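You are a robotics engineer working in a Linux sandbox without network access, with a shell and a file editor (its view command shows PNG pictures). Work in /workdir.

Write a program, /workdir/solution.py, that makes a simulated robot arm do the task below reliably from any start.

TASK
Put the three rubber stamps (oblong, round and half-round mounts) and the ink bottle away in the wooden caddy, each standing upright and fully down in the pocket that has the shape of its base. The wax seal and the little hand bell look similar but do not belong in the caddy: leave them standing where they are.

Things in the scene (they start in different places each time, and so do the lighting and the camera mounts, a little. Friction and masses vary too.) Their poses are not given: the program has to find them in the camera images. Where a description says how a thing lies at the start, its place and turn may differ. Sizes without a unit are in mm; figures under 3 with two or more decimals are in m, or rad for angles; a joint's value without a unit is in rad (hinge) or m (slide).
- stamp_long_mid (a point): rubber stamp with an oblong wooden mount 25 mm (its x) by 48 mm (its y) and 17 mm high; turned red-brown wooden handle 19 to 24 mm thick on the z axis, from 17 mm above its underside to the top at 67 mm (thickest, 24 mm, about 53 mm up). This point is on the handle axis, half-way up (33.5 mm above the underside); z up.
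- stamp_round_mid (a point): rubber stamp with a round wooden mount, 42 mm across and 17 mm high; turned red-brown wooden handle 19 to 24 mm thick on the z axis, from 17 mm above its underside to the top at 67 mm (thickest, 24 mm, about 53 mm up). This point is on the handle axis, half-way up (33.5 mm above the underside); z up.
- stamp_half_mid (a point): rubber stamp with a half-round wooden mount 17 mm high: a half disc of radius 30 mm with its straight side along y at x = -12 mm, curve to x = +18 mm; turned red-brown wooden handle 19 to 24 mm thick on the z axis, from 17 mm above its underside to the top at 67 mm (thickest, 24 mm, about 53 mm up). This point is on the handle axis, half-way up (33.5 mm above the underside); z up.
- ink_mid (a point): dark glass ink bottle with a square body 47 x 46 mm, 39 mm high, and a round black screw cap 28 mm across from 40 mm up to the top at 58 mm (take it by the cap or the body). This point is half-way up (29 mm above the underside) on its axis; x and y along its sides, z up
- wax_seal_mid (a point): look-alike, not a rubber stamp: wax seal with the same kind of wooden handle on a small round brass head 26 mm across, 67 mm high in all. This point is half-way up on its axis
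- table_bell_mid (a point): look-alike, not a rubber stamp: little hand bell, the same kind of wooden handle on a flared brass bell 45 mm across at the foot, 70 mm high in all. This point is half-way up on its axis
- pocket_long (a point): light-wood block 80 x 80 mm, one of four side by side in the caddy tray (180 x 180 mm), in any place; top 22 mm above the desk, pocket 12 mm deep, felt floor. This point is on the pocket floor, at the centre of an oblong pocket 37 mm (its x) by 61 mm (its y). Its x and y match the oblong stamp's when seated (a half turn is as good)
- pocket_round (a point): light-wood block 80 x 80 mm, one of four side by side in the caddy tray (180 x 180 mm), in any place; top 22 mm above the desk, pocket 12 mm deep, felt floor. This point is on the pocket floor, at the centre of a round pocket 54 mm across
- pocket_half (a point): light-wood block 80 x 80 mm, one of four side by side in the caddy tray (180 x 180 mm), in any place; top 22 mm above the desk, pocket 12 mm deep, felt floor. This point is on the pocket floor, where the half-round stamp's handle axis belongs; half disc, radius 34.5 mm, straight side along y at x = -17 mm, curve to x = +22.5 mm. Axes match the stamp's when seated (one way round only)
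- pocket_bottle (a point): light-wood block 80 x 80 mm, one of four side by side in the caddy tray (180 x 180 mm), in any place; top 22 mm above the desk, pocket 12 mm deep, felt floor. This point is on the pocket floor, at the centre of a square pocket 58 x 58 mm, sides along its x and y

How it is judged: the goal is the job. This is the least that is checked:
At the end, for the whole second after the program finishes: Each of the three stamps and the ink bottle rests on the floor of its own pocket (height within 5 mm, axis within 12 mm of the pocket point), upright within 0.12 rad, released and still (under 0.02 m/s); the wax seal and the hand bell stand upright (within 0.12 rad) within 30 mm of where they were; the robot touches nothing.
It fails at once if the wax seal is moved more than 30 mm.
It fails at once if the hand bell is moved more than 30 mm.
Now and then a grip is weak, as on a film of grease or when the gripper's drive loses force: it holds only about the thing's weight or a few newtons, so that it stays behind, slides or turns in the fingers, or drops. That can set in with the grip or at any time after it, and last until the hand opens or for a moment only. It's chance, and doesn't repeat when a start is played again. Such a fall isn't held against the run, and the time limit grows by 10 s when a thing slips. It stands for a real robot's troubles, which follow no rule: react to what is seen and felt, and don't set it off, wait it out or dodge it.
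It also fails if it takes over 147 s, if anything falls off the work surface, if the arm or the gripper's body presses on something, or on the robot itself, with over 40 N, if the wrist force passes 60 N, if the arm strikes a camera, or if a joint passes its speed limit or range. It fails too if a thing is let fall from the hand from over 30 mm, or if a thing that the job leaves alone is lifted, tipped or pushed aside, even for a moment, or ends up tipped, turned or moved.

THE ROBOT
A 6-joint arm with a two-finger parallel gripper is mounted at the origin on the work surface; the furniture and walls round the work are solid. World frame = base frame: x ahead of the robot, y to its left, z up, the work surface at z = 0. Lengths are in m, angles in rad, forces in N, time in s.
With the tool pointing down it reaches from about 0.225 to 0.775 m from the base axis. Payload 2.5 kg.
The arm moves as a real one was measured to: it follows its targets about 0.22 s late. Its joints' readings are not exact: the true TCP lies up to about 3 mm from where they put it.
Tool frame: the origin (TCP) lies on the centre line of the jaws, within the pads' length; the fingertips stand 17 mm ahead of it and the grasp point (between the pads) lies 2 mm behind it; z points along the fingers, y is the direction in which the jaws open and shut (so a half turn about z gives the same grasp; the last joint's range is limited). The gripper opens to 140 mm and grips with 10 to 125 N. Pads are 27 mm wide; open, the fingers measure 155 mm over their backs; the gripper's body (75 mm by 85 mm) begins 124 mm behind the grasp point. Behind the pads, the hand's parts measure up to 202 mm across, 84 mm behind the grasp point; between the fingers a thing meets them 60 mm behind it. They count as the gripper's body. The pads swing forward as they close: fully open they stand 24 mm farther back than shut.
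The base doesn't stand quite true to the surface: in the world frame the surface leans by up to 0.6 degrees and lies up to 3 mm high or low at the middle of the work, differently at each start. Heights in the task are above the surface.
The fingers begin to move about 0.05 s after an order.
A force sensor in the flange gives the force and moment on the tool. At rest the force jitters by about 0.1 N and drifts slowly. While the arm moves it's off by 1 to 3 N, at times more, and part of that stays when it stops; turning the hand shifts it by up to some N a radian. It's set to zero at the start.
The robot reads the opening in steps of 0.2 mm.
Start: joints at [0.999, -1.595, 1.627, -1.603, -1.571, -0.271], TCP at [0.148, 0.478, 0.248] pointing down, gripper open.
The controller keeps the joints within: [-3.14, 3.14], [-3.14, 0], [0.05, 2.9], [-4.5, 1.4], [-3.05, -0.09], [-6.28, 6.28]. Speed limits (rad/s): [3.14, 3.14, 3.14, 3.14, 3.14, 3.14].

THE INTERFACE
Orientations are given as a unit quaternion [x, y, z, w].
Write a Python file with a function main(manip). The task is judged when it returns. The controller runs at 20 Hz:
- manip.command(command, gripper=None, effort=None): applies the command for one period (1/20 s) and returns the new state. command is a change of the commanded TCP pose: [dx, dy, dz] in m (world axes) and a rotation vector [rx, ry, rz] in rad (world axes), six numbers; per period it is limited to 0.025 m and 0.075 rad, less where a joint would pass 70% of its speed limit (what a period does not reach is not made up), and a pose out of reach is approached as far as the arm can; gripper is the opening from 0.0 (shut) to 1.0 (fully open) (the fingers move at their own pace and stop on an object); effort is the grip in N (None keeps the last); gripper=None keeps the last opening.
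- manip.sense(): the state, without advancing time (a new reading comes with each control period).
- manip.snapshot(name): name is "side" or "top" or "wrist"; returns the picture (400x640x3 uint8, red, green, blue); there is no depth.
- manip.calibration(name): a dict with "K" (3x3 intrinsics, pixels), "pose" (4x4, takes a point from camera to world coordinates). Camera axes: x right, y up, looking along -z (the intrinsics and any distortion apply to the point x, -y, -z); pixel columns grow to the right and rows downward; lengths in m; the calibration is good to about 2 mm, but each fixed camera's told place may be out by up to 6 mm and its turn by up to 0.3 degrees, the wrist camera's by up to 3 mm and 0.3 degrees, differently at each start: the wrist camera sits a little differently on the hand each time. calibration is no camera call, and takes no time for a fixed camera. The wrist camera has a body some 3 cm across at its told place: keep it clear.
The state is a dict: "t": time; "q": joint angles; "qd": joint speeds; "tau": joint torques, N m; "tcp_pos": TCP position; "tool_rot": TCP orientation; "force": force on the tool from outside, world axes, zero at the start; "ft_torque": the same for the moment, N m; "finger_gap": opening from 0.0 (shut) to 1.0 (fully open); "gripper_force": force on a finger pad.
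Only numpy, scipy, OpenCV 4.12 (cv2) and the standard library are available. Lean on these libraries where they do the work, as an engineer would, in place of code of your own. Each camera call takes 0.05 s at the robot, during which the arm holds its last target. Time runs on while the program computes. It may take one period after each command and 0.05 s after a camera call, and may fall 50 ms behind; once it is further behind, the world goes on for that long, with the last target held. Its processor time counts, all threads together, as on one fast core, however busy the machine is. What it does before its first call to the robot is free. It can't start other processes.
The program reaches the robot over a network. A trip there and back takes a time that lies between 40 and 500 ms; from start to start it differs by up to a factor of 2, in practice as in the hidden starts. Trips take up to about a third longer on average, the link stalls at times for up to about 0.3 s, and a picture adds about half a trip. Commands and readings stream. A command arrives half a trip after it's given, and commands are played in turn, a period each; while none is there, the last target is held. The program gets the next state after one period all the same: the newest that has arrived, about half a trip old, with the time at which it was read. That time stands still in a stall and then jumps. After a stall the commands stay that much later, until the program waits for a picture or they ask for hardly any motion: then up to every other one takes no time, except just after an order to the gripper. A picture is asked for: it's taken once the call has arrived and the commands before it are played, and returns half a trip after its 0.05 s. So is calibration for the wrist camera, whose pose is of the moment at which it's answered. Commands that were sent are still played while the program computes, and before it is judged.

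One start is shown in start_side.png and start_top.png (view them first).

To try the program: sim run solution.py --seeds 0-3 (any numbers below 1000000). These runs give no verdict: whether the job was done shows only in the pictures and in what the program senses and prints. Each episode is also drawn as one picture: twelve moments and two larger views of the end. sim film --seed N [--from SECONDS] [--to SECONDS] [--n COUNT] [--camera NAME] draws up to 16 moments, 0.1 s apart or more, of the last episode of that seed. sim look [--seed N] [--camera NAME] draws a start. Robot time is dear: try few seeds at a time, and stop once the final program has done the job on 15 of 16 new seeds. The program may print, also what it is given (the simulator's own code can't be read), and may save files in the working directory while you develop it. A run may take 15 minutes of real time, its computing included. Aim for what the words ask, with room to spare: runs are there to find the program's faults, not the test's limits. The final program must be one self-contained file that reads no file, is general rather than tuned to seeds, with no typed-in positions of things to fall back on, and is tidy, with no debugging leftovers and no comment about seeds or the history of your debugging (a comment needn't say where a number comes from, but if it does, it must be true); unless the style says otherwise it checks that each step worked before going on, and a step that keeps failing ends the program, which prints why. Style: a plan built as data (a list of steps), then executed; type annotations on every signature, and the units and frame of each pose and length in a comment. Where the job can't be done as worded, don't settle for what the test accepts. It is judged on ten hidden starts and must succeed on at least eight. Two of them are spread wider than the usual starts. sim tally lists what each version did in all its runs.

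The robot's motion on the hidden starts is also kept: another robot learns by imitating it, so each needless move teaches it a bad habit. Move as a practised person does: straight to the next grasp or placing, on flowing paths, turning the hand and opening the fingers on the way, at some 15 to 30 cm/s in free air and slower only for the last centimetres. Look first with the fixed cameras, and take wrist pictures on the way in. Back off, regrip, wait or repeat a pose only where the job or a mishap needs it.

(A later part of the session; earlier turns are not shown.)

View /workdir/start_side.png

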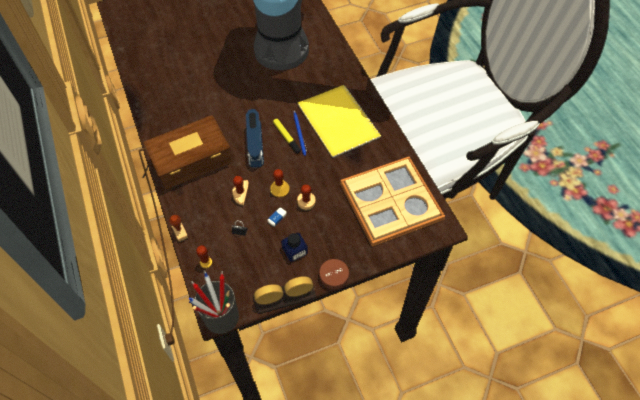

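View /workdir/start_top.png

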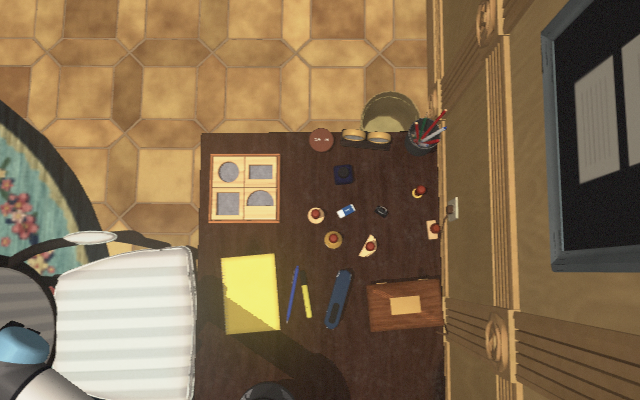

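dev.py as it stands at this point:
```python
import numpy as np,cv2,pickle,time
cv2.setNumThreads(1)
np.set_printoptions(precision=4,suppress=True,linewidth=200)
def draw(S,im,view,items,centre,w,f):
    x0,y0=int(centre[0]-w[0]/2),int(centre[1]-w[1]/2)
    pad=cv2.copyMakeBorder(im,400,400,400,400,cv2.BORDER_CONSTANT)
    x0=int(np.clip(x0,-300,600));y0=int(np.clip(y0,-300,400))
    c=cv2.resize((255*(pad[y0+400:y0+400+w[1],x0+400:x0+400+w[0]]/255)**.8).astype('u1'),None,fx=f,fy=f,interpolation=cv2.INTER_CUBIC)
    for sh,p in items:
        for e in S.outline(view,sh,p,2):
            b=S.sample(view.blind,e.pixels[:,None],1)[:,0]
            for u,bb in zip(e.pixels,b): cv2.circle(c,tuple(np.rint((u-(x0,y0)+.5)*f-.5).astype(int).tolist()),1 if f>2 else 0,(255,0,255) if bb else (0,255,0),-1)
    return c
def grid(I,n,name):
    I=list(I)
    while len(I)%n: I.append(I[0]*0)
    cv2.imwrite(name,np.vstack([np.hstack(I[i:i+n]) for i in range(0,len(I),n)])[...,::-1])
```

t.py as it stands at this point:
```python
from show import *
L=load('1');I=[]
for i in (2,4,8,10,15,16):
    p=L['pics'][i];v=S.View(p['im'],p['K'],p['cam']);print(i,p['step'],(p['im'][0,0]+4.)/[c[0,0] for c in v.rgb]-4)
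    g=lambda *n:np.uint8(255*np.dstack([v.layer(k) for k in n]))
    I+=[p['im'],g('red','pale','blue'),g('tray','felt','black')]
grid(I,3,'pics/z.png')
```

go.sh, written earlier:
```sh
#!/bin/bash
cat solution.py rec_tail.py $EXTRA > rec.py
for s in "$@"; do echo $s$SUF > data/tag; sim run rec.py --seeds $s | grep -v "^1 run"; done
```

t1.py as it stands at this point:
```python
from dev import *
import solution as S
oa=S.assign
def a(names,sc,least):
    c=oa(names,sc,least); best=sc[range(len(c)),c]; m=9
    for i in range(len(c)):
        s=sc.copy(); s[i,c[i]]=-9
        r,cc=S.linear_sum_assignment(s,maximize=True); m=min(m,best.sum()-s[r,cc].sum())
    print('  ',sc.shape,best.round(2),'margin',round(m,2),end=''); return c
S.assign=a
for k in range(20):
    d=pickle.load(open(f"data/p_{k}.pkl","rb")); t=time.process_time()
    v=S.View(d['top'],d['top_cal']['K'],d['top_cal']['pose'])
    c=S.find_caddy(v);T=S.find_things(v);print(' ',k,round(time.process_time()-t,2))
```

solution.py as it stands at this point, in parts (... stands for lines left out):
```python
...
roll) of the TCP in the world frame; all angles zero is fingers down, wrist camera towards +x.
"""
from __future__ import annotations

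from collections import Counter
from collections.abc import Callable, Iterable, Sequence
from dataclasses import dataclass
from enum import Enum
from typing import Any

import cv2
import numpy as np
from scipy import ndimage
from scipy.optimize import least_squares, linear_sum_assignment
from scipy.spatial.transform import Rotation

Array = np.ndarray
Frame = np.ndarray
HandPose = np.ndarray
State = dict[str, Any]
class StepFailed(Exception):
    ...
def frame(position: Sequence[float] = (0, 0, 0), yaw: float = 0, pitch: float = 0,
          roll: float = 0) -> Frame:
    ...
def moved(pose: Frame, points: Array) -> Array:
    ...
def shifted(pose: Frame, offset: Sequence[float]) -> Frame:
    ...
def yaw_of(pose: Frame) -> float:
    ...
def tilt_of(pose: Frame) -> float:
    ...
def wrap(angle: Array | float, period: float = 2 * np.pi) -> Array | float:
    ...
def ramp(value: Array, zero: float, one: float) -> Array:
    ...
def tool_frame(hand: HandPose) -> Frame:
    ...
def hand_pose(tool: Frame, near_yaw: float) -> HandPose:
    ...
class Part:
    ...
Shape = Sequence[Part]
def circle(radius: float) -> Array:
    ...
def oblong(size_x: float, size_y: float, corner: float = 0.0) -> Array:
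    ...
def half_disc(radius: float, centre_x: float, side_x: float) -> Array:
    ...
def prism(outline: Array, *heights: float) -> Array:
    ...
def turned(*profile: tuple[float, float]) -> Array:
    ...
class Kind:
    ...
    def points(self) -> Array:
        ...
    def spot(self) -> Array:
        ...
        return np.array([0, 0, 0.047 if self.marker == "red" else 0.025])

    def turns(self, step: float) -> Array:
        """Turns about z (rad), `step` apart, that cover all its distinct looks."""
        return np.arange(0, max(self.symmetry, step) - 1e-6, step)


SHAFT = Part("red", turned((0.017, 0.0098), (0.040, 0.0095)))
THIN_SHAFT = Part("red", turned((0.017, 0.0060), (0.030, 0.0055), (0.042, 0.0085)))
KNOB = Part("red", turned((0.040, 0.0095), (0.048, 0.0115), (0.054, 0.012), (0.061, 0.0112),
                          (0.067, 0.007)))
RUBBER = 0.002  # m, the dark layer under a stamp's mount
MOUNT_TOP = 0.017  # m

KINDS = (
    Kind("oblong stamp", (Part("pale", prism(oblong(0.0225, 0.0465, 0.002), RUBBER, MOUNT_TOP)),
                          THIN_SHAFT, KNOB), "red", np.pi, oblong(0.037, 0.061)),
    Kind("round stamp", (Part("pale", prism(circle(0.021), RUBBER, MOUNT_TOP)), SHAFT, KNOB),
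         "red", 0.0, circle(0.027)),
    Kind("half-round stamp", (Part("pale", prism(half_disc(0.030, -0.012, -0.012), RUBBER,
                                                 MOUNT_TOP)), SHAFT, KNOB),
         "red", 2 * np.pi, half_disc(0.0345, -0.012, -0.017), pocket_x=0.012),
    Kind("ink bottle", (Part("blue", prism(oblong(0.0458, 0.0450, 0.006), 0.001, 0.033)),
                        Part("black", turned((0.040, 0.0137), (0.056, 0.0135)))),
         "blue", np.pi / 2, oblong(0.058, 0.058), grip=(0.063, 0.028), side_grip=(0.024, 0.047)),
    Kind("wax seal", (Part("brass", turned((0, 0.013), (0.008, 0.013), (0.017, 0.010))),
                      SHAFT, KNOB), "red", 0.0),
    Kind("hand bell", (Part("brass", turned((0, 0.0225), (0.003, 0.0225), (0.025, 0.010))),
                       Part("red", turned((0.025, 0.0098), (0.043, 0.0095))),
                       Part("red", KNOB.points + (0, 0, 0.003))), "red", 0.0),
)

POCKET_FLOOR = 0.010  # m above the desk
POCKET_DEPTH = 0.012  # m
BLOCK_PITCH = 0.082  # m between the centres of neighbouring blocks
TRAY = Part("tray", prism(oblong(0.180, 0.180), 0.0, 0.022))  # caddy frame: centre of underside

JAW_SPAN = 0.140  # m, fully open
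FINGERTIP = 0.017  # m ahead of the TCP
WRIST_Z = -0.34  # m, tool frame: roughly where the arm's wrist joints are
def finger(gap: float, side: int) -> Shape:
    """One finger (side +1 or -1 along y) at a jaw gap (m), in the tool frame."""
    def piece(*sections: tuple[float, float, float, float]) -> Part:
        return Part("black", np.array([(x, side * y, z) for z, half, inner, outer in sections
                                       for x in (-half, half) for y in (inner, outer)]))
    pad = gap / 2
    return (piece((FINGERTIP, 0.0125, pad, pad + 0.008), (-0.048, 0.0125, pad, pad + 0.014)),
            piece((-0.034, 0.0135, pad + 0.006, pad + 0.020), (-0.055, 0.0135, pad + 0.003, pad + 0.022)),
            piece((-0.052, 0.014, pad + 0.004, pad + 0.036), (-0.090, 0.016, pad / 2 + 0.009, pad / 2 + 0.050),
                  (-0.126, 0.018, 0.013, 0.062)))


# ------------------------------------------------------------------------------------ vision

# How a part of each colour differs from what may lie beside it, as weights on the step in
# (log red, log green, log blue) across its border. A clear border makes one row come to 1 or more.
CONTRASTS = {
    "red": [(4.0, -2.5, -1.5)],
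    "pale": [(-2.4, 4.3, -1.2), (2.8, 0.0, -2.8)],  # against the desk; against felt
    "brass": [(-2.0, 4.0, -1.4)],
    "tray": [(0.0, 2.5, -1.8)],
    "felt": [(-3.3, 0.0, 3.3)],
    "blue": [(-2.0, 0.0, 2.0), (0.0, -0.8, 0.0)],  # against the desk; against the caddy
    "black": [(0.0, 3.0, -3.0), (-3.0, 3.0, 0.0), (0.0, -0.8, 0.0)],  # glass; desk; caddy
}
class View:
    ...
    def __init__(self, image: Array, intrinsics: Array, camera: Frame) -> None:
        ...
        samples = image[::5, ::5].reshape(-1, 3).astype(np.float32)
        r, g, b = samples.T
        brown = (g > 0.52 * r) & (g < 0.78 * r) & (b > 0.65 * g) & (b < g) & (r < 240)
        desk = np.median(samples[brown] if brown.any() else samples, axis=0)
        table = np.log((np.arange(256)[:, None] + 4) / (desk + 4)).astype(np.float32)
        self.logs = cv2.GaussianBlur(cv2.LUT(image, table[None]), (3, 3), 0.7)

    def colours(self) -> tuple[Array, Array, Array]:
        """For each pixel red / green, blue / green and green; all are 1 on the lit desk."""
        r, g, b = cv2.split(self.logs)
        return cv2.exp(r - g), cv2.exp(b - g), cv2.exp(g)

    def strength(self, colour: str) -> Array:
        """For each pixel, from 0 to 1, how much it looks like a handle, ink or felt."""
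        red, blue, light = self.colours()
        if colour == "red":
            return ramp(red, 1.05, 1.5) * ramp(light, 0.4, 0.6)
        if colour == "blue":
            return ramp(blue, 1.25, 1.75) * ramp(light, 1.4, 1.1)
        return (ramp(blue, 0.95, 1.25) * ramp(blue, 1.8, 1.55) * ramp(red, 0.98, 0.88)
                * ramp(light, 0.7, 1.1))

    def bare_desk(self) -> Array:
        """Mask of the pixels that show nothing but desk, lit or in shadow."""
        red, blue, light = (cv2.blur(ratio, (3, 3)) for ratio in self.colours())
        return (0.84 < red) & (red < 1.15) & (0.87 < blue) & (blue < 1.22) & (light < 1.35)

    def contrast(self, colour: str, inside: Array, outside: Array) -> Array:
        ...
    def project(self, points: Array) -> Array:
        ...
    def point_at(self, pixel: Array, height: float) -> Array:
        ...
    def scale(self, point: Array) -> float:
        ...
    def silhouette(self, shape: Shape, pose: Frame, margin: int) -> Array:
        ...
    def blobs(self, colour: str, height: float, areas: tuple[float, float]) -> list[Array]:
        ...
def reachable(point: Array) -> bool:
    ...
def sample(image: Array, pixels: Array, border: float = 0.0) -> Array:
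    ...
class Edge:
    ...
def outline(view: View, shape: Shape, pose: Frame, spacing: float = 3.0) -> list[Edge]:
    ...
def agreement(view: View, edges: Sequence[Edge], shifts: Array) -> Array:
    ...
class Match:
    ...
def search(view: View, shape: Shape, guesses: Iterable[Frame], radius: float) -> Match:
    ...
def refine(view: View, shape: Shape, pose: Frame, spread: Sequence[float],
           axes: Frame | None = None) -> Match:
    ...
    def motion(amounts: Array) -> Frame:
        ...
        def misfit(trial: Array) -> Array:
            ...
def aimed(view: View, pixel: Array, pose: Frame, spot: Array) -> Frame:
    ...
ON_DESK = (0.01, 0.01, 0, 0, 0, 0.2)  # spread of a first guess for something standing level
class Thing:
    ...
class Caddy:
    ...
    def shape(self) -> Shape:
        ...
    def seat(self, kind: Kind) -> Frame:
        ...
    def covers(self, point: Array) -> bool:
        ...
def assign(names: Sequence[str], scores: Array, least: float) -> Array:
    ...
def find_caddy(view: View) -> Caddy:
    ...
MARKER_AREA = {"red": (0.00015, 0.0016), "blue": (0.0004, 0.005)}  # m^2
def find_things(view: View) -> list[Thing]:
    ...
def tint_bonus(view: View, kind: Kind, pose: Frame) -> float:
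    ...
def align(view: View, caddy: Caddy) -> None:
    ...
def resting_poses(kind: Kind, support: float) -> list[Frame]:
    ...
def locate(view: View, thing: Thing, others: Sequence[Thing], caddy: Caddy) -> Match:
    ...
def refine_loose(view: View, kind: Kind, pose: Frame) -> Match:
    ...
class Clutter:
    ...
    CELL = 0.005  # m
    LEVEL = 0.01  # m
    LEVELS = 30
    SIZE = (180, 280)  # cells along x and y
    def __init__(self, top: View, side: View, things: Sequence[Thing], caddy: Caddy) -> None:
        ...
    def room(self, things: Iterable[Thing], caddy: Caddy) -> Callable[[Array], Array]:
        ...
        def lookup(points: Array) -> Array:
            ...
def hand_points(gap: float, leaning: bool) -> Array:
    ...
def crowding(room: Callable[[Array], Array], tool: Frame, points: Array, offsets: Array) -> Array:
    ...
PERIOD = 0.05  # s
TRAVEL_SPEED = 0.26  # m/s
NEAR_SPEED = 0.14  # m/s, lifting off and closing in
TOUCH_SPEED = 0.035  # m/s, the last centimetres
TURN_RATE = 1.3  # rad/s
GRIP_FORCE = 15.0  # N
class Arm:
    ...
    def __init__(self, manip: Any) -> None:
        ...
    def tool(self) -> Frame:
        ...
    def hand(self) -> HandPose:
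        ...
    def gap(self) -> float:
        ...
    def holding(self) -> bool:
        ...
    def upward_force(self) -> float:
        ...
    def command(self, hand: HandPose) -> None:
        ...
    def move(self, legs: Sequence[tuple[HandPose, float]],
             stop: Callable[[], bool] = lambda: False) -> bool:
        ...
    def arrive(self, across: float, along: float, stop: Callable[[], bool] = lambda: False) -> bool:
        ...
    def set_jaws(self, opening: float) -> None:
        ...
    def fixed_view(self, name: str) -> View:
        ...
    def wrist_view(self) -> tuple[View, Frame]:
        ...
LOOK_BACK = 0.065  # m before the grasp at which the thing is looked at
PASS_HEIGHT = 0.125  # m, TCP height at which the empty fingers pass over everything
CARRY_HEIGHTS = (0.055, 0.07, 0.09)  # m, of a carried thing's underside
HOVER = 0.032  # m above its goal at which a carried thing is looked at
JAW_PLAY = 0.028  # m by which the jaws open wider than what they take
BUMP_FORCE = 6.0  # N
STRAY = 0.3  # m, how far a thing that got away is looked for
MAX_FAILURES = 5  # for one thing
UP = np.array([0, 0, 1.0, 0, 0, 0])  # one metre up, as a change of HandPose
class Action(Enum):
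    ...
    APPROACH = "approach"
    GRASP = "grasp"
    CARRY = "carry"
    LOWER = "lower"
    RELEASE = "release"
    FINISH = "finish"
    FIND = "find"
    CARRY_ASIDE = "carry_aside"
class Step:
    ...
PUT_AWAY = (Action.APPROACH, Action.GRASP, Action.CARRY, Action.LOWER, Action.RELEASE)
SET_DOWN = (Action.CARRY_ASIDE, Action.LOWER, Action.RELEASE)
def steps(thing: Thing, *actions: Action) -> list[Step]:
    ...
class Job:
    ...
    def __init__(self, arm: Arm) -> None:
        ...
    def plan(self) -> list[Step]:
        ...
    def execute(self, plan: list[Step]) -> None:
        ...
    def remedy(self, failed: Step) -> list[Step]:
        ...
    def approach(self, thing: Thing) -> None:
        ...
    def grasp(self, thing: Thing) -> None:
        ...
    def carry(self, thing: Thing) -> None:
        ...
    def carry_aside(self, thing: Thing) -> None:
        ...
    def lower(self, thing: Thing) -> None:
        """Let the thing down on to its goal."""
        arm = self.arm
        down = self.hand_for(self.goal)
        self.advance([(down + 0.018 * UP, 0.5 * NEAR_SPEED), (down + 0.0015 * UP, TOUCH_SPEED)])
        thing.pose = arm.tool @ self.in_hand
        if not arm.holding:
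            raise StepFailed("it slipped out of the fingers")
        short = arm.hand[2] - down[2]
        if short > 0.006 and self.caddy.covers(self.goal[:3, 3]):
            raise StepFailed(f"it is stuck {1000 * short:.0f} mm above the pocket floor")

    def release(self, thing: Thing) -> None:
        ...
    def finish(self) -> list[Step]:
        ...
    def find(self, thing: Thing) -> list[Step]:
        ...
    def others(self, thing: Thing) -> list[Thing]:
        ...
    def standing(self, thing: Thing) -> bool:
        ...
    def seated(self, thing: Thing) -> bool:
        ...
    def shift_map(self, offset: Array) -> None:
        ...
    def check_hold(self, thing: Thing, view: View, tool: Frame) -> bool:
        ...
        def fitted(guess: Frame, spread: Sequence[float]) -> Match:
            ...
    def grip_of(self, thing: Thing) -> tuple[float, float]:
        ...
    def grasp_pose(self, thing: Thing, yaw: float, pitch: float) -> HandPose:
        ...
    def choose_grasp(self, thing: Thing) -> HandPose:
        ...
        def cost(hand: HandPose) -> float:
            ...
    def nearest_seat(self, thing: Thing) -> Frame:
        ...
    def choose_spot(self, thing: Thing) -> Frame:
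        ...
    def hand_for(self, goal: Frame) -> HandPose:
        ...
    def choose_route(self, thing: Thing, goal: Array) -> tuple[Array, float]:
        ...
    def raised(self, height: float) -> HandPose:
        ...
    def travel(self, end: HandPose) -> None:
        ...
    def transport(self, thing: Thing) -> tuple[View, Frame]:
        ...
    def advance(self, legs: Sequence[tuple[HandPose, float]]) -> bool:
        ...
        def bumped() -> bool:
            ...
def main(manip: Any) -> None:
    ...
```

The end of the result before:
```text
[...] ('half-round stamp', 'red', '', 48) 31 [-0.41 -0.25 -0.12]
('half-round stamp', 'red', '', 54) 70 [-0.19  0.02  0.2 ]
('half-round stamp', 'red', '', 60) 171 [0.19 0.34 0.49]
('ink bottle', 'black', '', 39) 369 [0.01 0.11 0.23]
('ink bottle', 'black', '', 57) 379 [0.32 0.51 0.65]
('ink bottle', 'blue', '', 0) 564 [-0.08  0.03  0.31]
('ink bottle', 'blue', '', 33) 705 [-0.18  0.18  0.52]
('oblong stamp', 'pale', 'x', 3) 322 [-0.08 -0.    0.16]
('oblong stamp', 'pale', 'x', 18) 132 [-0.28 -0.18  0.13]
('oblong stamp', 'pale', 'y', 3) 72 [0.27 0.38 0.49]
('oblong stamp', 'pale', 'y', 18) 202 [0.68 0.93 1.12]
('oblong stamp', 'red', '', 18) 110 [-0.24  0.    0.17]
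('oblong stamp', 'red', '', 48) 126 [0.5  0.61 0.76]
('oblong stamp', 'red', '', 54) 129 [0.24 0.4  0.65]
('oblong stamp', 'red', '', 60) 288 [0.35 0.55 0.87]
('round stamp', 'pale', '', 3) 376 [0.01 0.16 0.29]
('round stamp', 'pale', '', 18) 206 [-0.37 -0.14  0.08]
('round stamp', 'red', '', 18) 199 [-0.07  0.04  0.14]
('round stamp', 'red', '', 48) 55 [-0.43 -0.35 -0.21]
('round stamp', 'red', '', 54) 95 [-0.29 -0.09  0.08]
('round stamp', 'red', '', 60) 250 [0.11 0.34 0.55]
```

```bash
cd /workdir; python3 - <<'E'
s=open('solution.py').read()
a=s.index("SHAFT = Part(");b=s.index("POCKET_FLOOR =")
s=s[:a]+'''# The shapes are those that show in the pictures, which differ a little from the nominal sizes.
HANDLE = (Part("red", turned((0.017, 0.0098), (0.040, 0.0095))),
          Part("red", turned((0.040, 0.0095), (0.048, 0.0112), (0.054, 0.0119), (0.061, 0.0115),
                             (0.067, 0.007))))
NECKED_HANDLE = (Part("red", turned((0.017, 0.006), (0.030, 0.0055), (0.042, 0.0085))),
                 Part("red", turned((0.040, 0.0095), (0.048, 0.012), (0.054, 0.0124),
                                    (0.061, 0.0117), (0.067, 0.007))))
MOUNT = (0.002, 0.017)  # m, heights between which a stamp's mount is bare wood

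KINDS = (
    Kind("oblong stamp", (Part("pale", prism(oblong(0.0223, 0.0478, 0.002), *MOUNT)), *NECKED_HANDLE),
         "red", np.pi, oblong(0.037, 0.061)),
    Kind("round stamp", (Part("pale", prism(circle(0.021), *MOUNT)), *HANDLE),
         "red", 0.0, circle(0.027)),
    Kind("half-round stamp", (Part("pale", prism(half_disc(0.0304, -0.012, -0.0124), *MOUNT)), *HANDLE),
         "red", 2 * np.pi, half_disc(0.0345, -0.012, -0.017), pocket_x=0.012),
    Kind("ink bottle", (Part("blue", prism(oblong(0.046, 0.0454, 0.006), 0.001, 0.033)),
                        Part("black", turned((0.040, 0.0138), (0.057, 0.0138)))),
         "blue", np.pi / 2, oblong(0.058, 0.058), grip=(0.063, 0.028), side_grip=(0.024, 0.047)),
    Kind("wax seal", (Part("brass", turned((0, 0.013), (0.008, 0.013), (0.017, 0.010))), *HANDLE),
         "red", 0.0),
    Kind("hand bell", (Part("brass", turned((0, 0.0225), (0.003, 0.0225), (0.025, 0.010))),
                       Part("red", turned((0.025, 0.0098), (0.043, 0.0095))),
                       Part("red", HANDLE[1].points + (0, 0, 0.003))), "red", 0.0),
)

'''+s[b:]
s=s.replace('"felt": [(-3.3, 0.0, 3.3)]','"felt": [(-1.6, -2.2, 3.8)]')
s=s.replace("    def colours(self)","    @cached_property\n    def colours(self)").replace(".colours()",".colours").replace("from enum import Enum\n","from enum import Enum\nfrom functools import cached_property\n")
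s=s.replace("(down + 0.0015 * UP, TOUCH_SPEED)","(down + 0.002 * UP, TOUCH_SPEED)")
open('solution.py','w').write(s)
s=open('t1.py').read()
s=s.replace("r,cc=S.linear_sum_assignment(s,maximize=True); m=min(m,best.sum()-s[r,cc].sum())","r,cc=S.linear_sum_assignment(s,maximize=True); d=best.sum()-s[r,cc].sum()\n        if d<m: m=d;who=np.flatnonzero(cc!=c)").replace("round(m,2),end","round(m,2),who,end")
open('t1.py','w').write(s)
E
python3 t1.py; python3 calib.py 0 1 2 | grep dz | awk '{print $3,$(NF-2)}' | sort | awk '{a[$1]=a[$1]" "$2} END{for(k in a)print k,a[k]}'
```

```text
   (4, 9) [0.97 1.   1.   1.  ] margin 0.53 [0 2]   (5, 8) [0.96 1.05 1.01 0.95 1.06] margin 0.23 [0]   (1, 3) [0.99] margin 0.67 [0]  0 0.51
   (4, 9) [0.96 1.   0.99 0.96] margin 0.53 [0 2]   (5, 9) [1.04 1.03 1.04 0.95 0.95] margin 0.31 [1 4]   (1, 6) [0.94] margin 0.51 [0]  1 0.56
   (4, 13) [0.98 1.   0.99 0.95] margin 0.5 [0 2]   (5, 10) [1.1  1.1  1.08 0.99 1.  ] margin 0.31 [0]   (1, 4) [0.96] margin 0.64 [0]  2 0.63
   (4, 10) [0.96 0.99 0.97 0.93] margin 0.57 [0 2]   (5, 9) [1.06 1.11 1.11 0.93 1.03] margin 0.3 [0]   (1, 4) [0.99] margin 0.68 [0]  3 0.55
   (4, 12) [0.93 0.99 0.97 0.94] margin 0.55 [0 2]   (5, 12) [1.09 1.14 1.06 1.01 1.09] margin 0.32 [0 2]   (1, 4) [0.95] margin 0.58 [0]  4 0.72
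   (4, 10) [0.76 0.89 0.75 0.77] margin 0.43 [0 2]   (5, 9) [1.09 1.14 1.15 1.04 1.02] margin 0.32 [0]   (1, 7) [0.98] margin 0.56 [0]  5 0.59
   (4, 10) [0.87 0.99 0.92 0.81] margin 0.58 [0 2]   (5, 18) [1.15 1.13 1.11 0.8  0.85] margin 0.39 [0]   (1, 6) [0.87] margin 0.48 [0]  6 0.89
   (4, 9) [0.85 1.   0.9  0.85] margin 0.37 [0 2]   (5, 13) [1.02 1.09 1.08 1.01 1.09] margin 0.4 [0 2]   (1, 8) [0.97] margin 0.53 [0]  7 0.74
   (4, 8) [0.69 0.9  0.85 0.79] margin 0.42 [0 2]   (5, 10) [1.04 1.11 1.08 1.03 1.08] margin 0.39 [0 2]   (1, 5) [0.97] margin 0.52 [0]  8 0.55
   (4, 7) [0.83 0.98 0.85 0.83] margin 0.44 [0 2]   (5, 8) [1.1  1.11 1.1  1.   1.04] margin 0.34 [0]   (1, 5) [1.] margin 0.55 [0]  9 0.48
   (4, 10) [0.95 1.   0.96 0.96] margin 0.5 [0 2]   (5, 8) [1.1  1.08 1.1  1.01 0.98] margin 0.42 [0]   (1, 6) [0.87] margin 0.53 [0]  10 0.52
   (4, 12) [0.96 1.   0.99 0.97] margin 0.5 [0 2]   (5, 12) [1.08 1.08 1.07 0.99 1.06] margin 0.34 [0]   (1, 5) [0.96] margin 0.54 [0]  11 0.71
   (4, 10) [0.93 1.   0.93 0.88] margin 0.43 [0 2]   (5, 12) [1.11 1.12 1.1  1.   1.01] margin 0.33 [0]   (1, 5) [0.98] margin 0.57 [0]  12 0.68
   (4, 10) [0.89 1.   0.94 0.9 ] margin 0.39 [0 2]   (5, 8) [1.04 1.14 1.08 0.86 0.94] margin 0.34 [0]   (1, 3) [0.91] margin 0.62 [0]  13 0.49
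   (4, 7) [0.95 1.   0.97 0.95] margin 0.43 [0 2]   (5, 8) [1.   1.07 1.07 1.04 1.06] margin 0.26 [0]   (1, 3) [0.96] margin 0.65 [0]  14 0.46
   (4, 10) [0.92 0.99 0.94 0.93] margin 0.56 [0 2]   (5, 11) [1.05 1.11 1.1  0.92 0.77] margin 0.34 [0]   (1, 7) [0.96] margin 0.66 [0]  15 0.66
   (4, 11) [0.96 1.   0.93 0.95] margin 0.42 [0 2]   (5, 15) [1.1  1.08 1.06 1.02 1.06] margin 0.32 [0]   (1, 5) [0.96] margin 0.52 [0]  16 0.84
   (4, 9) [0.95 1.   0.98 0.92] margin 0.54 [0 2]   (5, 7) [1.04 1.08 1.06 0.91 0.98] margin 0.48 [1 4]   (1, 2) [0.81] margin 0.51 [0]  17 0.44
   (4, 12) [0.99 1.   0.99 0.96] margin 0.47 [0 2]   (5, 10) [1.07 1.06 1.07 1.05 1.06] margin 0.32 [0]   (1, 3) [0.95] margin 0.64 [0]  18 0.62
   (4, 8) [0.98 1.   0.99 0.98] margin 0.51 [0 2]   (5, 9) [1.09 1.14 1.1  0.99 0.98] margin 0.33 [0]   (1, 3) [0.91] margin 0.61 [0]  19 0.52
ink  -0.0 -0.1 -0.6 -0.8 -1.6 0.3 0.5 0.7 0.7 0.7 1.0 1.2 1.5
round  -1.6 -2.2 0.3 0.6 1.1 1.2 1.9 2.2 2.3
half-round  -0.4 1.2 1.2 1.3 2.2 5.1
oblong  -0.0 0.8 0.9 0.9 1.1 1.8 2.0 2.1 3.1 3.5 4.4
```

```bash
cd /workdir; cat > t.py <<'E'
from dev import *
import solution as S
np.set_printoptions(precision=2)
for k in (0,6,14):
    d=pickle.load(open(f"data/p_{k}.pkl","rb"))
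    v=S.View(d['top'],d['top_cal']['K'],d['top_cal']['pose']);kind=S.KINDS[0];st=v.strength('red')
    for p in v.blobs('red',.047,S.MARKER_AREA['red']):
        m=S.refine(v,kind.shape,S.search(v,kind.shape,[S.aimed(v,p,S.frame(yaw=y),kind.spot) for y in kind.turns(np.pi/12)],.008).pose,S.ON_DESK)
        sil=v.silhouette(kind.shape[1:],m.pose,0)>0
        print(k,m.pose[:2,3],round(m.score,2),st[sil].mean().round(2),(st[sil]>.15).mean().round(2))
E
python3 t.py; ./go.sh 1 2 3; python3 show.py 1 2 3 | cut -c1-200
```

```text
0 [ 0.7  -0.36] 0.39 0.27 0.31
0 [ 0.68 -0.41] 0.35 0.33 0.38
0 [ 0.62 -0.21] 0.66 0.76 0.92
0 [ 0.6  -0.15] 0.83 0.65 0.8
0 [ 0.56 -0.32] 0.6 0.71 0.82
0 [ 0.53 -0.39] 0.86 0.59 0.81
0 [0.46 0.64] 0.59 0.35 0.73
0 [ 0.45 -0.11] 0.75 0.57 0.73
6 [ 0.7  -0.36] 0.39 0.24 0.3
6 [ 0.68 -0.42] 0.38 0.27 0.31
6 [ 0.61 -0.2 ] 0.49 0.75 0.96
6 [ 0.6  -0.31] 0.69 0.62 0.78
6 [0.45 0.63] 0.61 0.35 0.72
6 [ 0.48 -0.36] 0.82 0.68 0.84
6 [ 0.45 -0.12] 0.63 0.61 0.77
6 [ 0.38 -0.24] 1.0 0.66 0.83
6 [ 0.18 -0.21] 0.01 0.16 0.57
6 [ 0.15 -0.39] 0.01 0.18 0.71
6 [ 0.13 -0.35] 0.01 0.21 0.94
6 [ 0.09 -0.37] 0.03 0.16 0.61
6 [ 0.1  -0.35] 0.01 0.18 0.78
6 [ 0.05 -0.21] 0.01 0.21 0.8
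6 [ 0.07 -0.31] 0.01 0.18 0.75
6 [ 0.69 -0.12] 0.18 0.33 0.87
6 [ 0.67 -0.13] 0.15 0.34 0.88
6 [ 0.25 -0.38] 0.11 0.41 0.96
14 [ 0.68 -0.4 ] 0.34 0.33 0.37
14 [ 0.6  -0.23] 0.72 0.7 0.83
14 [ 0.57 -0.31] 0.71 0.69 0.8
14 [ 0.57 -0.12] 0.57 0.75 0.9
14 [0.44 0.63] 0.59 0.34 0.71
14 [ 0.42 -0.2 ] 0.89 0.6 0.8
14 [ 0.42 -0.09] 0.69 0.59 0.7
14 [ 0.7  -0.36] 0.53 0.33 0.38
seed 1: ran (41.11 s, 1.05 s of it while the program computed)
  peaks (forces smoothed over 0.04 s; joint_speed as a share of its limit): {'wrist_N': 26.01, 'joint_speed': 0.52}
  printed:
    10.0 s: oblong stamp is in its pocket
    17.3 s: round stamp is in its pocket
    26.4 s: half-round stamp is in its pocket
    35.9 s: lower ink bottle: it is stuck 10 mm above the pocket floor
    38.5 s: ink bottle is in its pocket
    Done: the three stamps and the ink bottle are in their pockets.
seed 1 drawn, picture: /workdir/pics/film_26_1.png
seed 2: ran (41.42 s, 1.15 s of it while the program computed)
  peaks (forces smoothed over 0.04 s; joint_speed as a share of its limit): {'wrist_N': 9.77, 'joint_speed': 0.51}
  printed:
    10.8 s: round stamp is in its pocket
    19.9 s: oblong stamp is in its pocket
    29.3 s: ink bottle is in its pocket
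    39.0 s: half-round stamp is in its pocket
    Done: the three stamps and the ink bottle are in their pockets.
seed 2 drawn, picture: /workdir/pics/film_27_2.png
seed 3: ran (40.26 s, 0.93 s of it while the program computed)
  peaks (forces smoothed over 0.04 s; joint_speed as a share of its limit): {'wrist_N': 3.66, 'joint_speed': 0.55}
  printed:
    10.8 s: ink bottle is in its pocket
    19.2 s: round stamp is in its pocket
    27.4 s: half-round stamp is in its pocket
    37.7 s: oblong stamp is in its pocket
    Done: the three stamps and the ink bottle are in their pockets.
seed 3 drawn, picture: /workdir/pics/film_28_3.png
== 1
  0.4-  4.8 approach oblong  [ 525.5 -127.1  118.6] [72.8 -0.   0. ] gap 51.9 F 0 fz 0.2 | obj [ 528.9 -136.1   -0.2] yaw 54 tilt 0.0 sc 0.99
  4.8-  6.5 grasp oblong sta [ 529.  -136.2   52.9] [72.8  0.  -0. ] gap 23.1 F 15 fz 1.4 | obj [ 528.1 -136.3    1.1] yaw 53 tilt 1.3 inhand [-0.4 -0.7 51.8] 19.6 sc 1.00
  6.5-  8.3 carry oblong sta [594.6   1.7  94. ] [32.6  0.   0. ] gap 23.1 F 15 fz -0.3 | obj [593.3   1.3  42.7] yaw 13 tilt 1.4 inhand [-0.6 -0.7 51.8] 19.6 sc 0.94 0.79
  8.3-  9.6 lower oblong sta [594.1   5.4  63.5] [33.  0.  0.] gap 23.1 F 15 fz 0.1 | obj [593.2   5.7  11.7] yaw 13 tilt 1.4 off [-0.1 -0.   4.8] sc 
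  9.6- 10.0 release oblong s [594.2   5.4  60.7] [33. -0.  0.] gap 51.1 F 0 fz 0.2 | obj [593.3   5.4   8.8] yaw 14 tilt 0.7 off [-0.  -0.3  1.9] sc 0.91
 10.0- 12.0 approach round s [ 582.6 -193.   118.2] [33.  0.  0.] gap 51.9 F 0 fz -0.1 | obj [ 581.9 -191.8   -2.7] yaw -13 tilt 0.0 sc 1.00
 12.0- 13.6 grasp round stam [ 581.9 -191.8   50.5] [33. -0. -0.] gap 22.0 F 15 fz 2.4 | obj [ 581.4 -191.6   -1.7] yaw -13 tilt 1.7 inhand [-0.4 -0.4 52.2] 46.0 sc 0.99
 13.6- 15.7 carry round stam [514.2 -13.8  91.4] [33.  0.  0.] gap 22.0 F 15 fz -0.9 | obj [514.6 -14.2  40.4] yaw -21 tilt 1.7 inhand [ 0.3 -0.2 51.5] 53.8 sc 1.00 0.86
 15.7- 16.9 lower round stam [513.8 -12.6  62.6] [33.  0.  0.] gap 22.0 F 15 fz -0.7 | obj [514.  -12.3  11.1] yaw -21 tilt 1.7 off [-0.1  0.   4. ] sc 
 16.9- 17.3 release round st [513.9 -12.6  60.6] [33. -0.  0.] gap 50.1 F 0 fz 0.4 | obj [513.9 -12.7   6.8] yaw -24 tilt 0.6 off [-0.2 -0.4 -0.3] sc 1.00
 17.3- 19.8 approach half-ro [ 395.1 -319.2  118.3] [13.1  0.   0. ] gap 51.9 F 0 fz -0.3 | obj [ 393.8 -317.5   -0.9] yaw 112 tilt 0.0 sc 0.93
 19.8- 21.4 grasp half-round [ 393.9 -317.6   52.3] [13. -0. -0.] gap 22.3 F 16 fz 2.4 | obj [ 393.7 -317.3    0.5] yaw 111 tilt 1.7 inhand [-0.1 -0.3 51.9] -98.3 sc 0.88
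 21.4- 24.7 carry half-round [586.1  88.9  92.6] [-84.9   0.   -0. ] gap 22.3 F 16 fz -0.4 | obj [586.2  88.8  43.5] yaw 15 tilt 1.8 inhand [-0.3 -0.2 52. ] -99.4 sc 0.90 0.83
 24.7- 25.9 lower half-round [590.9  90.1  61.6] [-86.1   0.   -0. ] gap 22.3 F 16 fz -0.6 | obj [591.1  90.4   9.5] yaw 13 tilt 1.8 off [-0.1  0.   4.3] sc 
 25.9- 26.4 release half-rou [591.   90.1  59.4] [-86.1  -0.   -0. ] gap 50.4 F 0 fz -0.1 | obj [591.   90.7   5.7] yaw 13 tilt 0.9 off [-0.2  0.2  0.4] sc 0.95
 26.4- 29.9 approach ink bot [ 525.1 -360.8  128.1] [83.7 -0.   0. ] gap 56.0 F 0 fz -0.1 | obj [ 526.2 -362.5   -1.8] yaw -6 tilt 0.0 sc 0.96
 29.9- 31.5 grasp ink bottle [ 526.3 -362.7   61.6] [83.9  0.  -0. ] gap 25.7 F 16 fz 4.1 | obj [ 524.1 -362.8   -1.9] yaw -6 tilt 0.1 inhand [-0.4 -2.2 63.5] 89.9 sc 0.90
 31.5- 34.8 carry ink bottle [501.7  69.3 103.5] [103.3  -0.    0. ] gap 25.7 F 15 fz -1.8 | obj [499.7  78.6  47.5] yaw 13 tilt 10.8 inhand [ 9.9  0.3 58.8] 89.9 sc 0.70 0.88 0.77
 34.8- 35.9 lower ink bottle [497.3  67.2  75.7] [103.3  10.3  -0.1] gap 25.7 F 18 fz 26.1 | obj [497.9  66.5  16. ] yaw 14 tilt 0.9 off [ 0.7  2.  10.2] sc 
 35.9- 36.7 carry ink bottle [496.6  65.7  98.1] [103.3  10.8   0. ] gap 25.7 F 16 fz -1.5 | obj [498.8  48.6  36.8] yaw 15 tilt 17.5 inhand [-5.5 -1.7 62.6] 88.8 sc 0.47 0.69 0.75
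 36.7- 38.0 lower ink bottle [499.5  62.7  72.7] [102.2  -6.6  -0.1] gap 25.7 F 17 fz 16.7 | obj [497.5  64.1   9.8] yaw 13 tilt 0.5 off [0.4 0.2 4.3] sc 
 38.0- 38.5 release ink bott [499.2  62.5  73.7] [102.2  -6.7  -0. ] gap 53.8 F 0 fz -0.6 | obj [496.4  69.9   9.9] yaw 13 tilt 1.0 off [-0.8  6.1  4.4] sc 0.94
 38.5- 39.8 finish           [500.5  56.8 153.8] [102.2  -6.7  -0. ] gap 53.8 F 0 fz -0.8 sc 
== 2
  0.6-  5.3 approach round s [ 576.8 -123.   118.9] [72.8 -0.   0. ] gap 51.9 F 0 fz 0.2 | obj [ 572.5 -127.7   -2. ] yaw 1 tilt 0.0 sc 1.00
  5.3-  7.0 grasp round stam [ 572.6 -127.7   51.2] [72.8  0.  -0. ] gap 22.0 F 15 fz 2.8 | obj [ 572.7 -128.2   -1.6] yaw 1 tilt 0.5 inhand [-0.4  0.3 52.8] 71.7 sc 1.00
  7.0-  9.1 carry round stam [535.4  75.3  93.1] [72.8  0.   0. ] gap 22.0 F 15 fz -0.6 | obj [535.8  73.8  40.8] yaw 2 tilt 0.5 inhand [-0.4  0.3 52.9] 71.1 sc 1.00 0.98
  9.1- 10.3 lower round stam [536.2  75.5  64.2] [72.8  0.   0. ] gap 22.0 F 15 fz -1.1 | obj [536.3  75.   11.3] yaw 2 tilt 0.5 off [-0.1  0.   4.1] sc 
 10.3- 10.8 release round st [536.2  75.4  62.1] [72.8  0.  -0. ] gap 50.1 F 0 fz 0.2 | obj [535.9  74.6   6.9] yaw 1 tilt 1.0 off [-0.5 -0.4 -0.2] sc 0.98
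 10.8- 13.5 approach oblong  [ 367.9 -256.4  116.4] [-7.1  0.   0. ] gap 51.9 F 0 fz 0.3 | obj [ 366.3 -254.8   -1.4] yaw 161 tilt 0.0 sc 0.99
 13.5- 15.1 grasp oblong sta [ 366.4 -254.9   51.8] [-7.2 -0.  -0. ] gap 22.9 F 15 fz 2.7 | obj [ 366.1 -254.8   -1.4] yaw 161 tilt 0.9 inhand [-0.4 -0.1 53.2] -167.9 sc 0.99
 15.1- 18.1 carry oblong sta [600.6 -21.9  93.9] [0.6 0.  0. ] gap 22.9 F 15 fz -0.5 | obj [599.8 -21.9  42.8] yaw 169 tilt 0.9 inhand [-0.5 -0.2 53.6] -168.4 sc 0.95 0.86
 18.1- 19.4 lower oblong sta [596.9 -19.6  64.9] [0.3 0.  0. ] gap 22.9 F 15 fz -0.2 | obj [596.4 -19.5  11.3] yaw 169 tilt 0.9 off [-0.   0.   4.7] sc 
 19.4- 19.9 release oblong s [597.  -19.6  62.3] [0.3 0.  0. ] gap 51.0 F 0 fz -0.2 | obj [596.2 -18.8   8.5] yaw 168 tilt 0.6 off [-0.2  0.6  1.9] sc 0.92
 19.9- 22.6 approach ink bot [ 597.5 -327.6  126.1] [110.2  -0.    0. ] gap 56.0 F 0 fz -0.2 | obj [ 601.2 -326.6   -4.4] yaw 15 tilt 0.0 sc 0.99
 22.6- 24.3 grasp ink bottle [ 601.3 -326.7   58.9] [110.3   0.   -0. ] gap 25.7 F 16 fz 3.4 | obj [ 602.3 -327.    -4. ] yaw 14 tilt 0.1 inhand [-0.6  0.9 62.9] 96.2 sc 0.98
 24.3- 27.6 carry ink bottle [611.5  61.5 103. ] [84.9 -0.   0. ] gap 25.7 F 16 fz -1.4 | obj [612.3  60.1  42.5] yaw -12 tilt 0.4 inhand [-1.   0.9 63.2] 96.5 sc 0.96 0.98
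 27.6- 28.9 lower ink bottle [615.9  59.9  75. ] [85.1 -0.   0. ] gap 25.7 F 16 fz -0.9 | obj [616.7  58.8  11.8] yaw -11 tilt 0.4 off [-0.2  0.   4.2] sc 
 28.9- 29.3 release ink bott [616.1  59.9  72.9] [85.1  0.   0. ] gap 53.8 F 0 fz 0.0 | obj [617.3  58.6   6.5] yaw -10 tilt 0.5 off [ 0.3 -0.2 -1.1] sc 0.98
 29.3- 32.4 approach half-ro [ 454.6 -347.5  116.6] [45.1 -0.   0. ] gap 51.9 F 0 fz 0.2 | obj [ 454.4 -349.    -3.4] yaw -124 tilt 0.0 sc 0.99
 32.4- 34.0 grasp half-round [ 454.4 -349.    49.8] [45.1  0.  -0. ] gap 22.3 F 15 fz 1.6 | obj [ 454.4 -349.3   -2.6] yaw -124 tilt 0.6 inhand [-0.2  0.2 52.4] 169.3 sc 0.99
 34.0- 37.2 carry half-round [531.8  -8.1  93.6] [157.8  -0.    0. ] gap 22.6 F 11 fz -1.1 | obj [532.1  -8.1  44.4] yaw -12 tilt 0.6 inhand [-0.2  0.4 52.2] 169.3 sc 0.91 0.92
 37.2- 38.5 lower half-round [534.1  -4.4  62. ] [157.9  -0.    0. ] gap 22.6 F 11 fz 0.9 | obj [534.4  -4.1   9.8] yaw -11 tilt 0.6 off [-0.1 -0.   4.4] sc 
 38.5- 39.0 release half-rou [534.2  -4.4  59.6] [157.9  -0.    0. ] gap 50.7 F 0 fz 0.5 | obj [535.1  -4.2   6.3] yaw -11 tilt 0.9 off [ 0.6 -0.1  0.9] sc 0.87
 39.0- 40.1 finish           [534.4  -4.5 152.2] [157.9   0.   -0. ] gap 50.7 F 0 fz -0.3 sc 
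== 3
  0.5-  5.1 approach ink bot [ 548.7 -133.2  128.2] [72.8 -0.   0. ] gap 56.0 F 0 fz -0.5 | obj [ 550.  -128.3   -1.7] yaw 12 tilt 0.0 sc 0.99
  5.1-  6.8 grasp ink bottle [ 550.1 -128.3   61.5] [72.8  0.  -0. ] gap 25.4 F 15 fz 3.9 | obj [ 550.  -129.    -2.8] yaw 12 tilt 0.5 inhand [-0.7  0.1 64.4] 61.1 sc 0.96
  6.8-  9.1 carry ink bottle [576.4  91.3 104.7] [63.6  0.   0. ] gap 25.3 F 15 fz -2.2 | obj [575.8  89.3  40.3] yaw 3 tilt 0.4 inhand [-1.1 -0.  65.1] 61.0 sc 0.81 0.80 0.93
  9.1- 10.3 lower ink bottle [577.   92.   80.1] [63.8  0.   0. ] gap 25.3 F 15 fz -1.8 | obj [576.5  91.   15.1] yaw 3 tilt 0.4 off [-0.2  0.   4.9] sc 
 10.3- 10.8 release ink bott [577.2  92.   77.3] [63.8  0.   0. ] gap 53.3 F 0 fz -0.3 | obj [577.7  89.2   6.3] yaw 2 tilt 0.8 off [ 1.  -1.8 -3.9] sc 0.85
 10.8- 13.3 approach round s [ 424.4 -175.7  116.5] [23.8  0.   0. ] gap 51.9 F 0 fz -0.7 | obj [ 423.8 -176.2   -2.2] yaw -2 tilt 0.0 sc 1.00
 13.3- 14.9 grasp round stam [ 423.9 -176.3   51. ] [23.8 -0.  -0. ] gap 22.0 F 15 fz 2.2 | obj [ 423.8 -176.6   -1.6] yaw -3 tilt 0.2 inhand [-0.1  0.2 52.6] 26.5 sc 1.00
 14.9- 17.4 carry round stam [580.5   9.2  95.2] [23.8  0.   0. ] gap 22.0 F 15 fz -0.8 | obj [579.9   8.3  43. ] yaw -3 tilt 0.1 inhand [-0.2  0.2 52.7] 26.7 sc 0.99 0.86
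 17.4- 18.7 lower round stam [579.3   9.5  65.5] [23.8  0.   0. ] gap 22.0 F 15 fz -1.1 | obj [579.3   9.2  12.8] yaw -3 tilt 0.1 off [-0.1  0.   4.8] sc 
 18.7- 19.2 release round st [579.4   9.5  62.7] [23.8  0.   0. ] gap 50.1 F 0 fz -0.5 | obj [578.6   9.2   7. ] yaw -3 tilt 1.0 off [-0.7 -0.  -1. ] sc 0.95
 19.2- 21.3 approach half-ro [ 589.8 -202.4  116.8] [23.8  0.   0. ] gap 51.9 F 0 fz 0.1 | obj [ 588.8 -202.    -1.1] yaw 99 tilt 0.0 sc 0.99
 21.3- 23.0 grasp half-round [ 588.9 -202.1   52. ] [23.8 -0.  -0. ] gap 22.3 F 15 fz 1.2 | obj [ 589.2 -202.4   -0.6] yaw 99 tilt 0.4 inhand [ 0.2  0.4 52.7] -75.5 sc 1.00
 23.0- 25.7 carry half-round [505.4  87.5  92.3] [-72.4   0.   -0. ] gap 22.3 F 15 fz -0.9 | obj [505.   86.7  39.8] yaw 4 tilt 0.3 inhand [-0.1  0.4 52.9] -76.3 sc 0.87 0.97
 25.7- 26.9 lower half-round [507.1  89.5  64.3] [-73.6   0.   -0. ] gap 22.3 F 15 fz -1.1 | obj [506.7  89.5  11.4] yaw 3 tilt 0.3 off [-0.1 -0.   4.6] sc 
 26.9- 27.4 release half-rou [507.2  89.5  61.8] [-73.6  -0.   -0. ] gap 50.4 F 0 fz -0.3 | obj [506.8  89.8   6.2] yaw 2 tilt 1.0 off [ 0.   0.4 -0.6] sc 0.97
 27.4- 30.8 approach oblong  [ 490.8 -394.1  116.7] [86.3 -0.   0. ] gap 51.9 F 0 fz 0.3 | obj [ 491.4 -394.6   -0.7] yaw 92 tilt 0.0 sc 1.00
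 30.8- 32.6 grasp oblong sta [ 491.4 -394.7   52.4] [86.4  0.  -0. ] gap 22.9 F 15 fz 2.1 | obj [ 492.1 -395.    -0.2] yaw 92 tilt 0.4 inhand [-0.2  0.7 52.6] -5.3 sc 0.99
 32.6- 35.8 carry oblong sta [498.9   7.5  94.1] [-2.5  0.   0. ] gap 22.8 F 15 fz -0.9 | obj [498.4   6.4  44.5] yaw 3 tilt 0.7 inhand [-0.5  0.7 52.8] -5.3 sc 0.93 0.99
 35.8- 37.2 lower oblong sta [498.3   6.7  64.3] [-2.4  0.   0. ] gap 22.8 F 15 fz -0.9 | obj [497.7   6.   11.4] yaw 3 tilt 0.7 off [-0.1  0.   3. ] sc 
 37.2- 37.7 release oblong s [498.3   6.7  63.3] [-2.4  0.  -0. ] gap 50.8 F 0 fz -0.1 | obj [497.2   6.2   8.6] yaw 3 tilt 0.4 off [-0.5  0.2  0.1] sc 0.92
 37.7- 38.9 finish           [498.4   6.6 154.1] [-2.4 -0.  -0. ] gap 50.8 F 0 fz -0.6 sc
```

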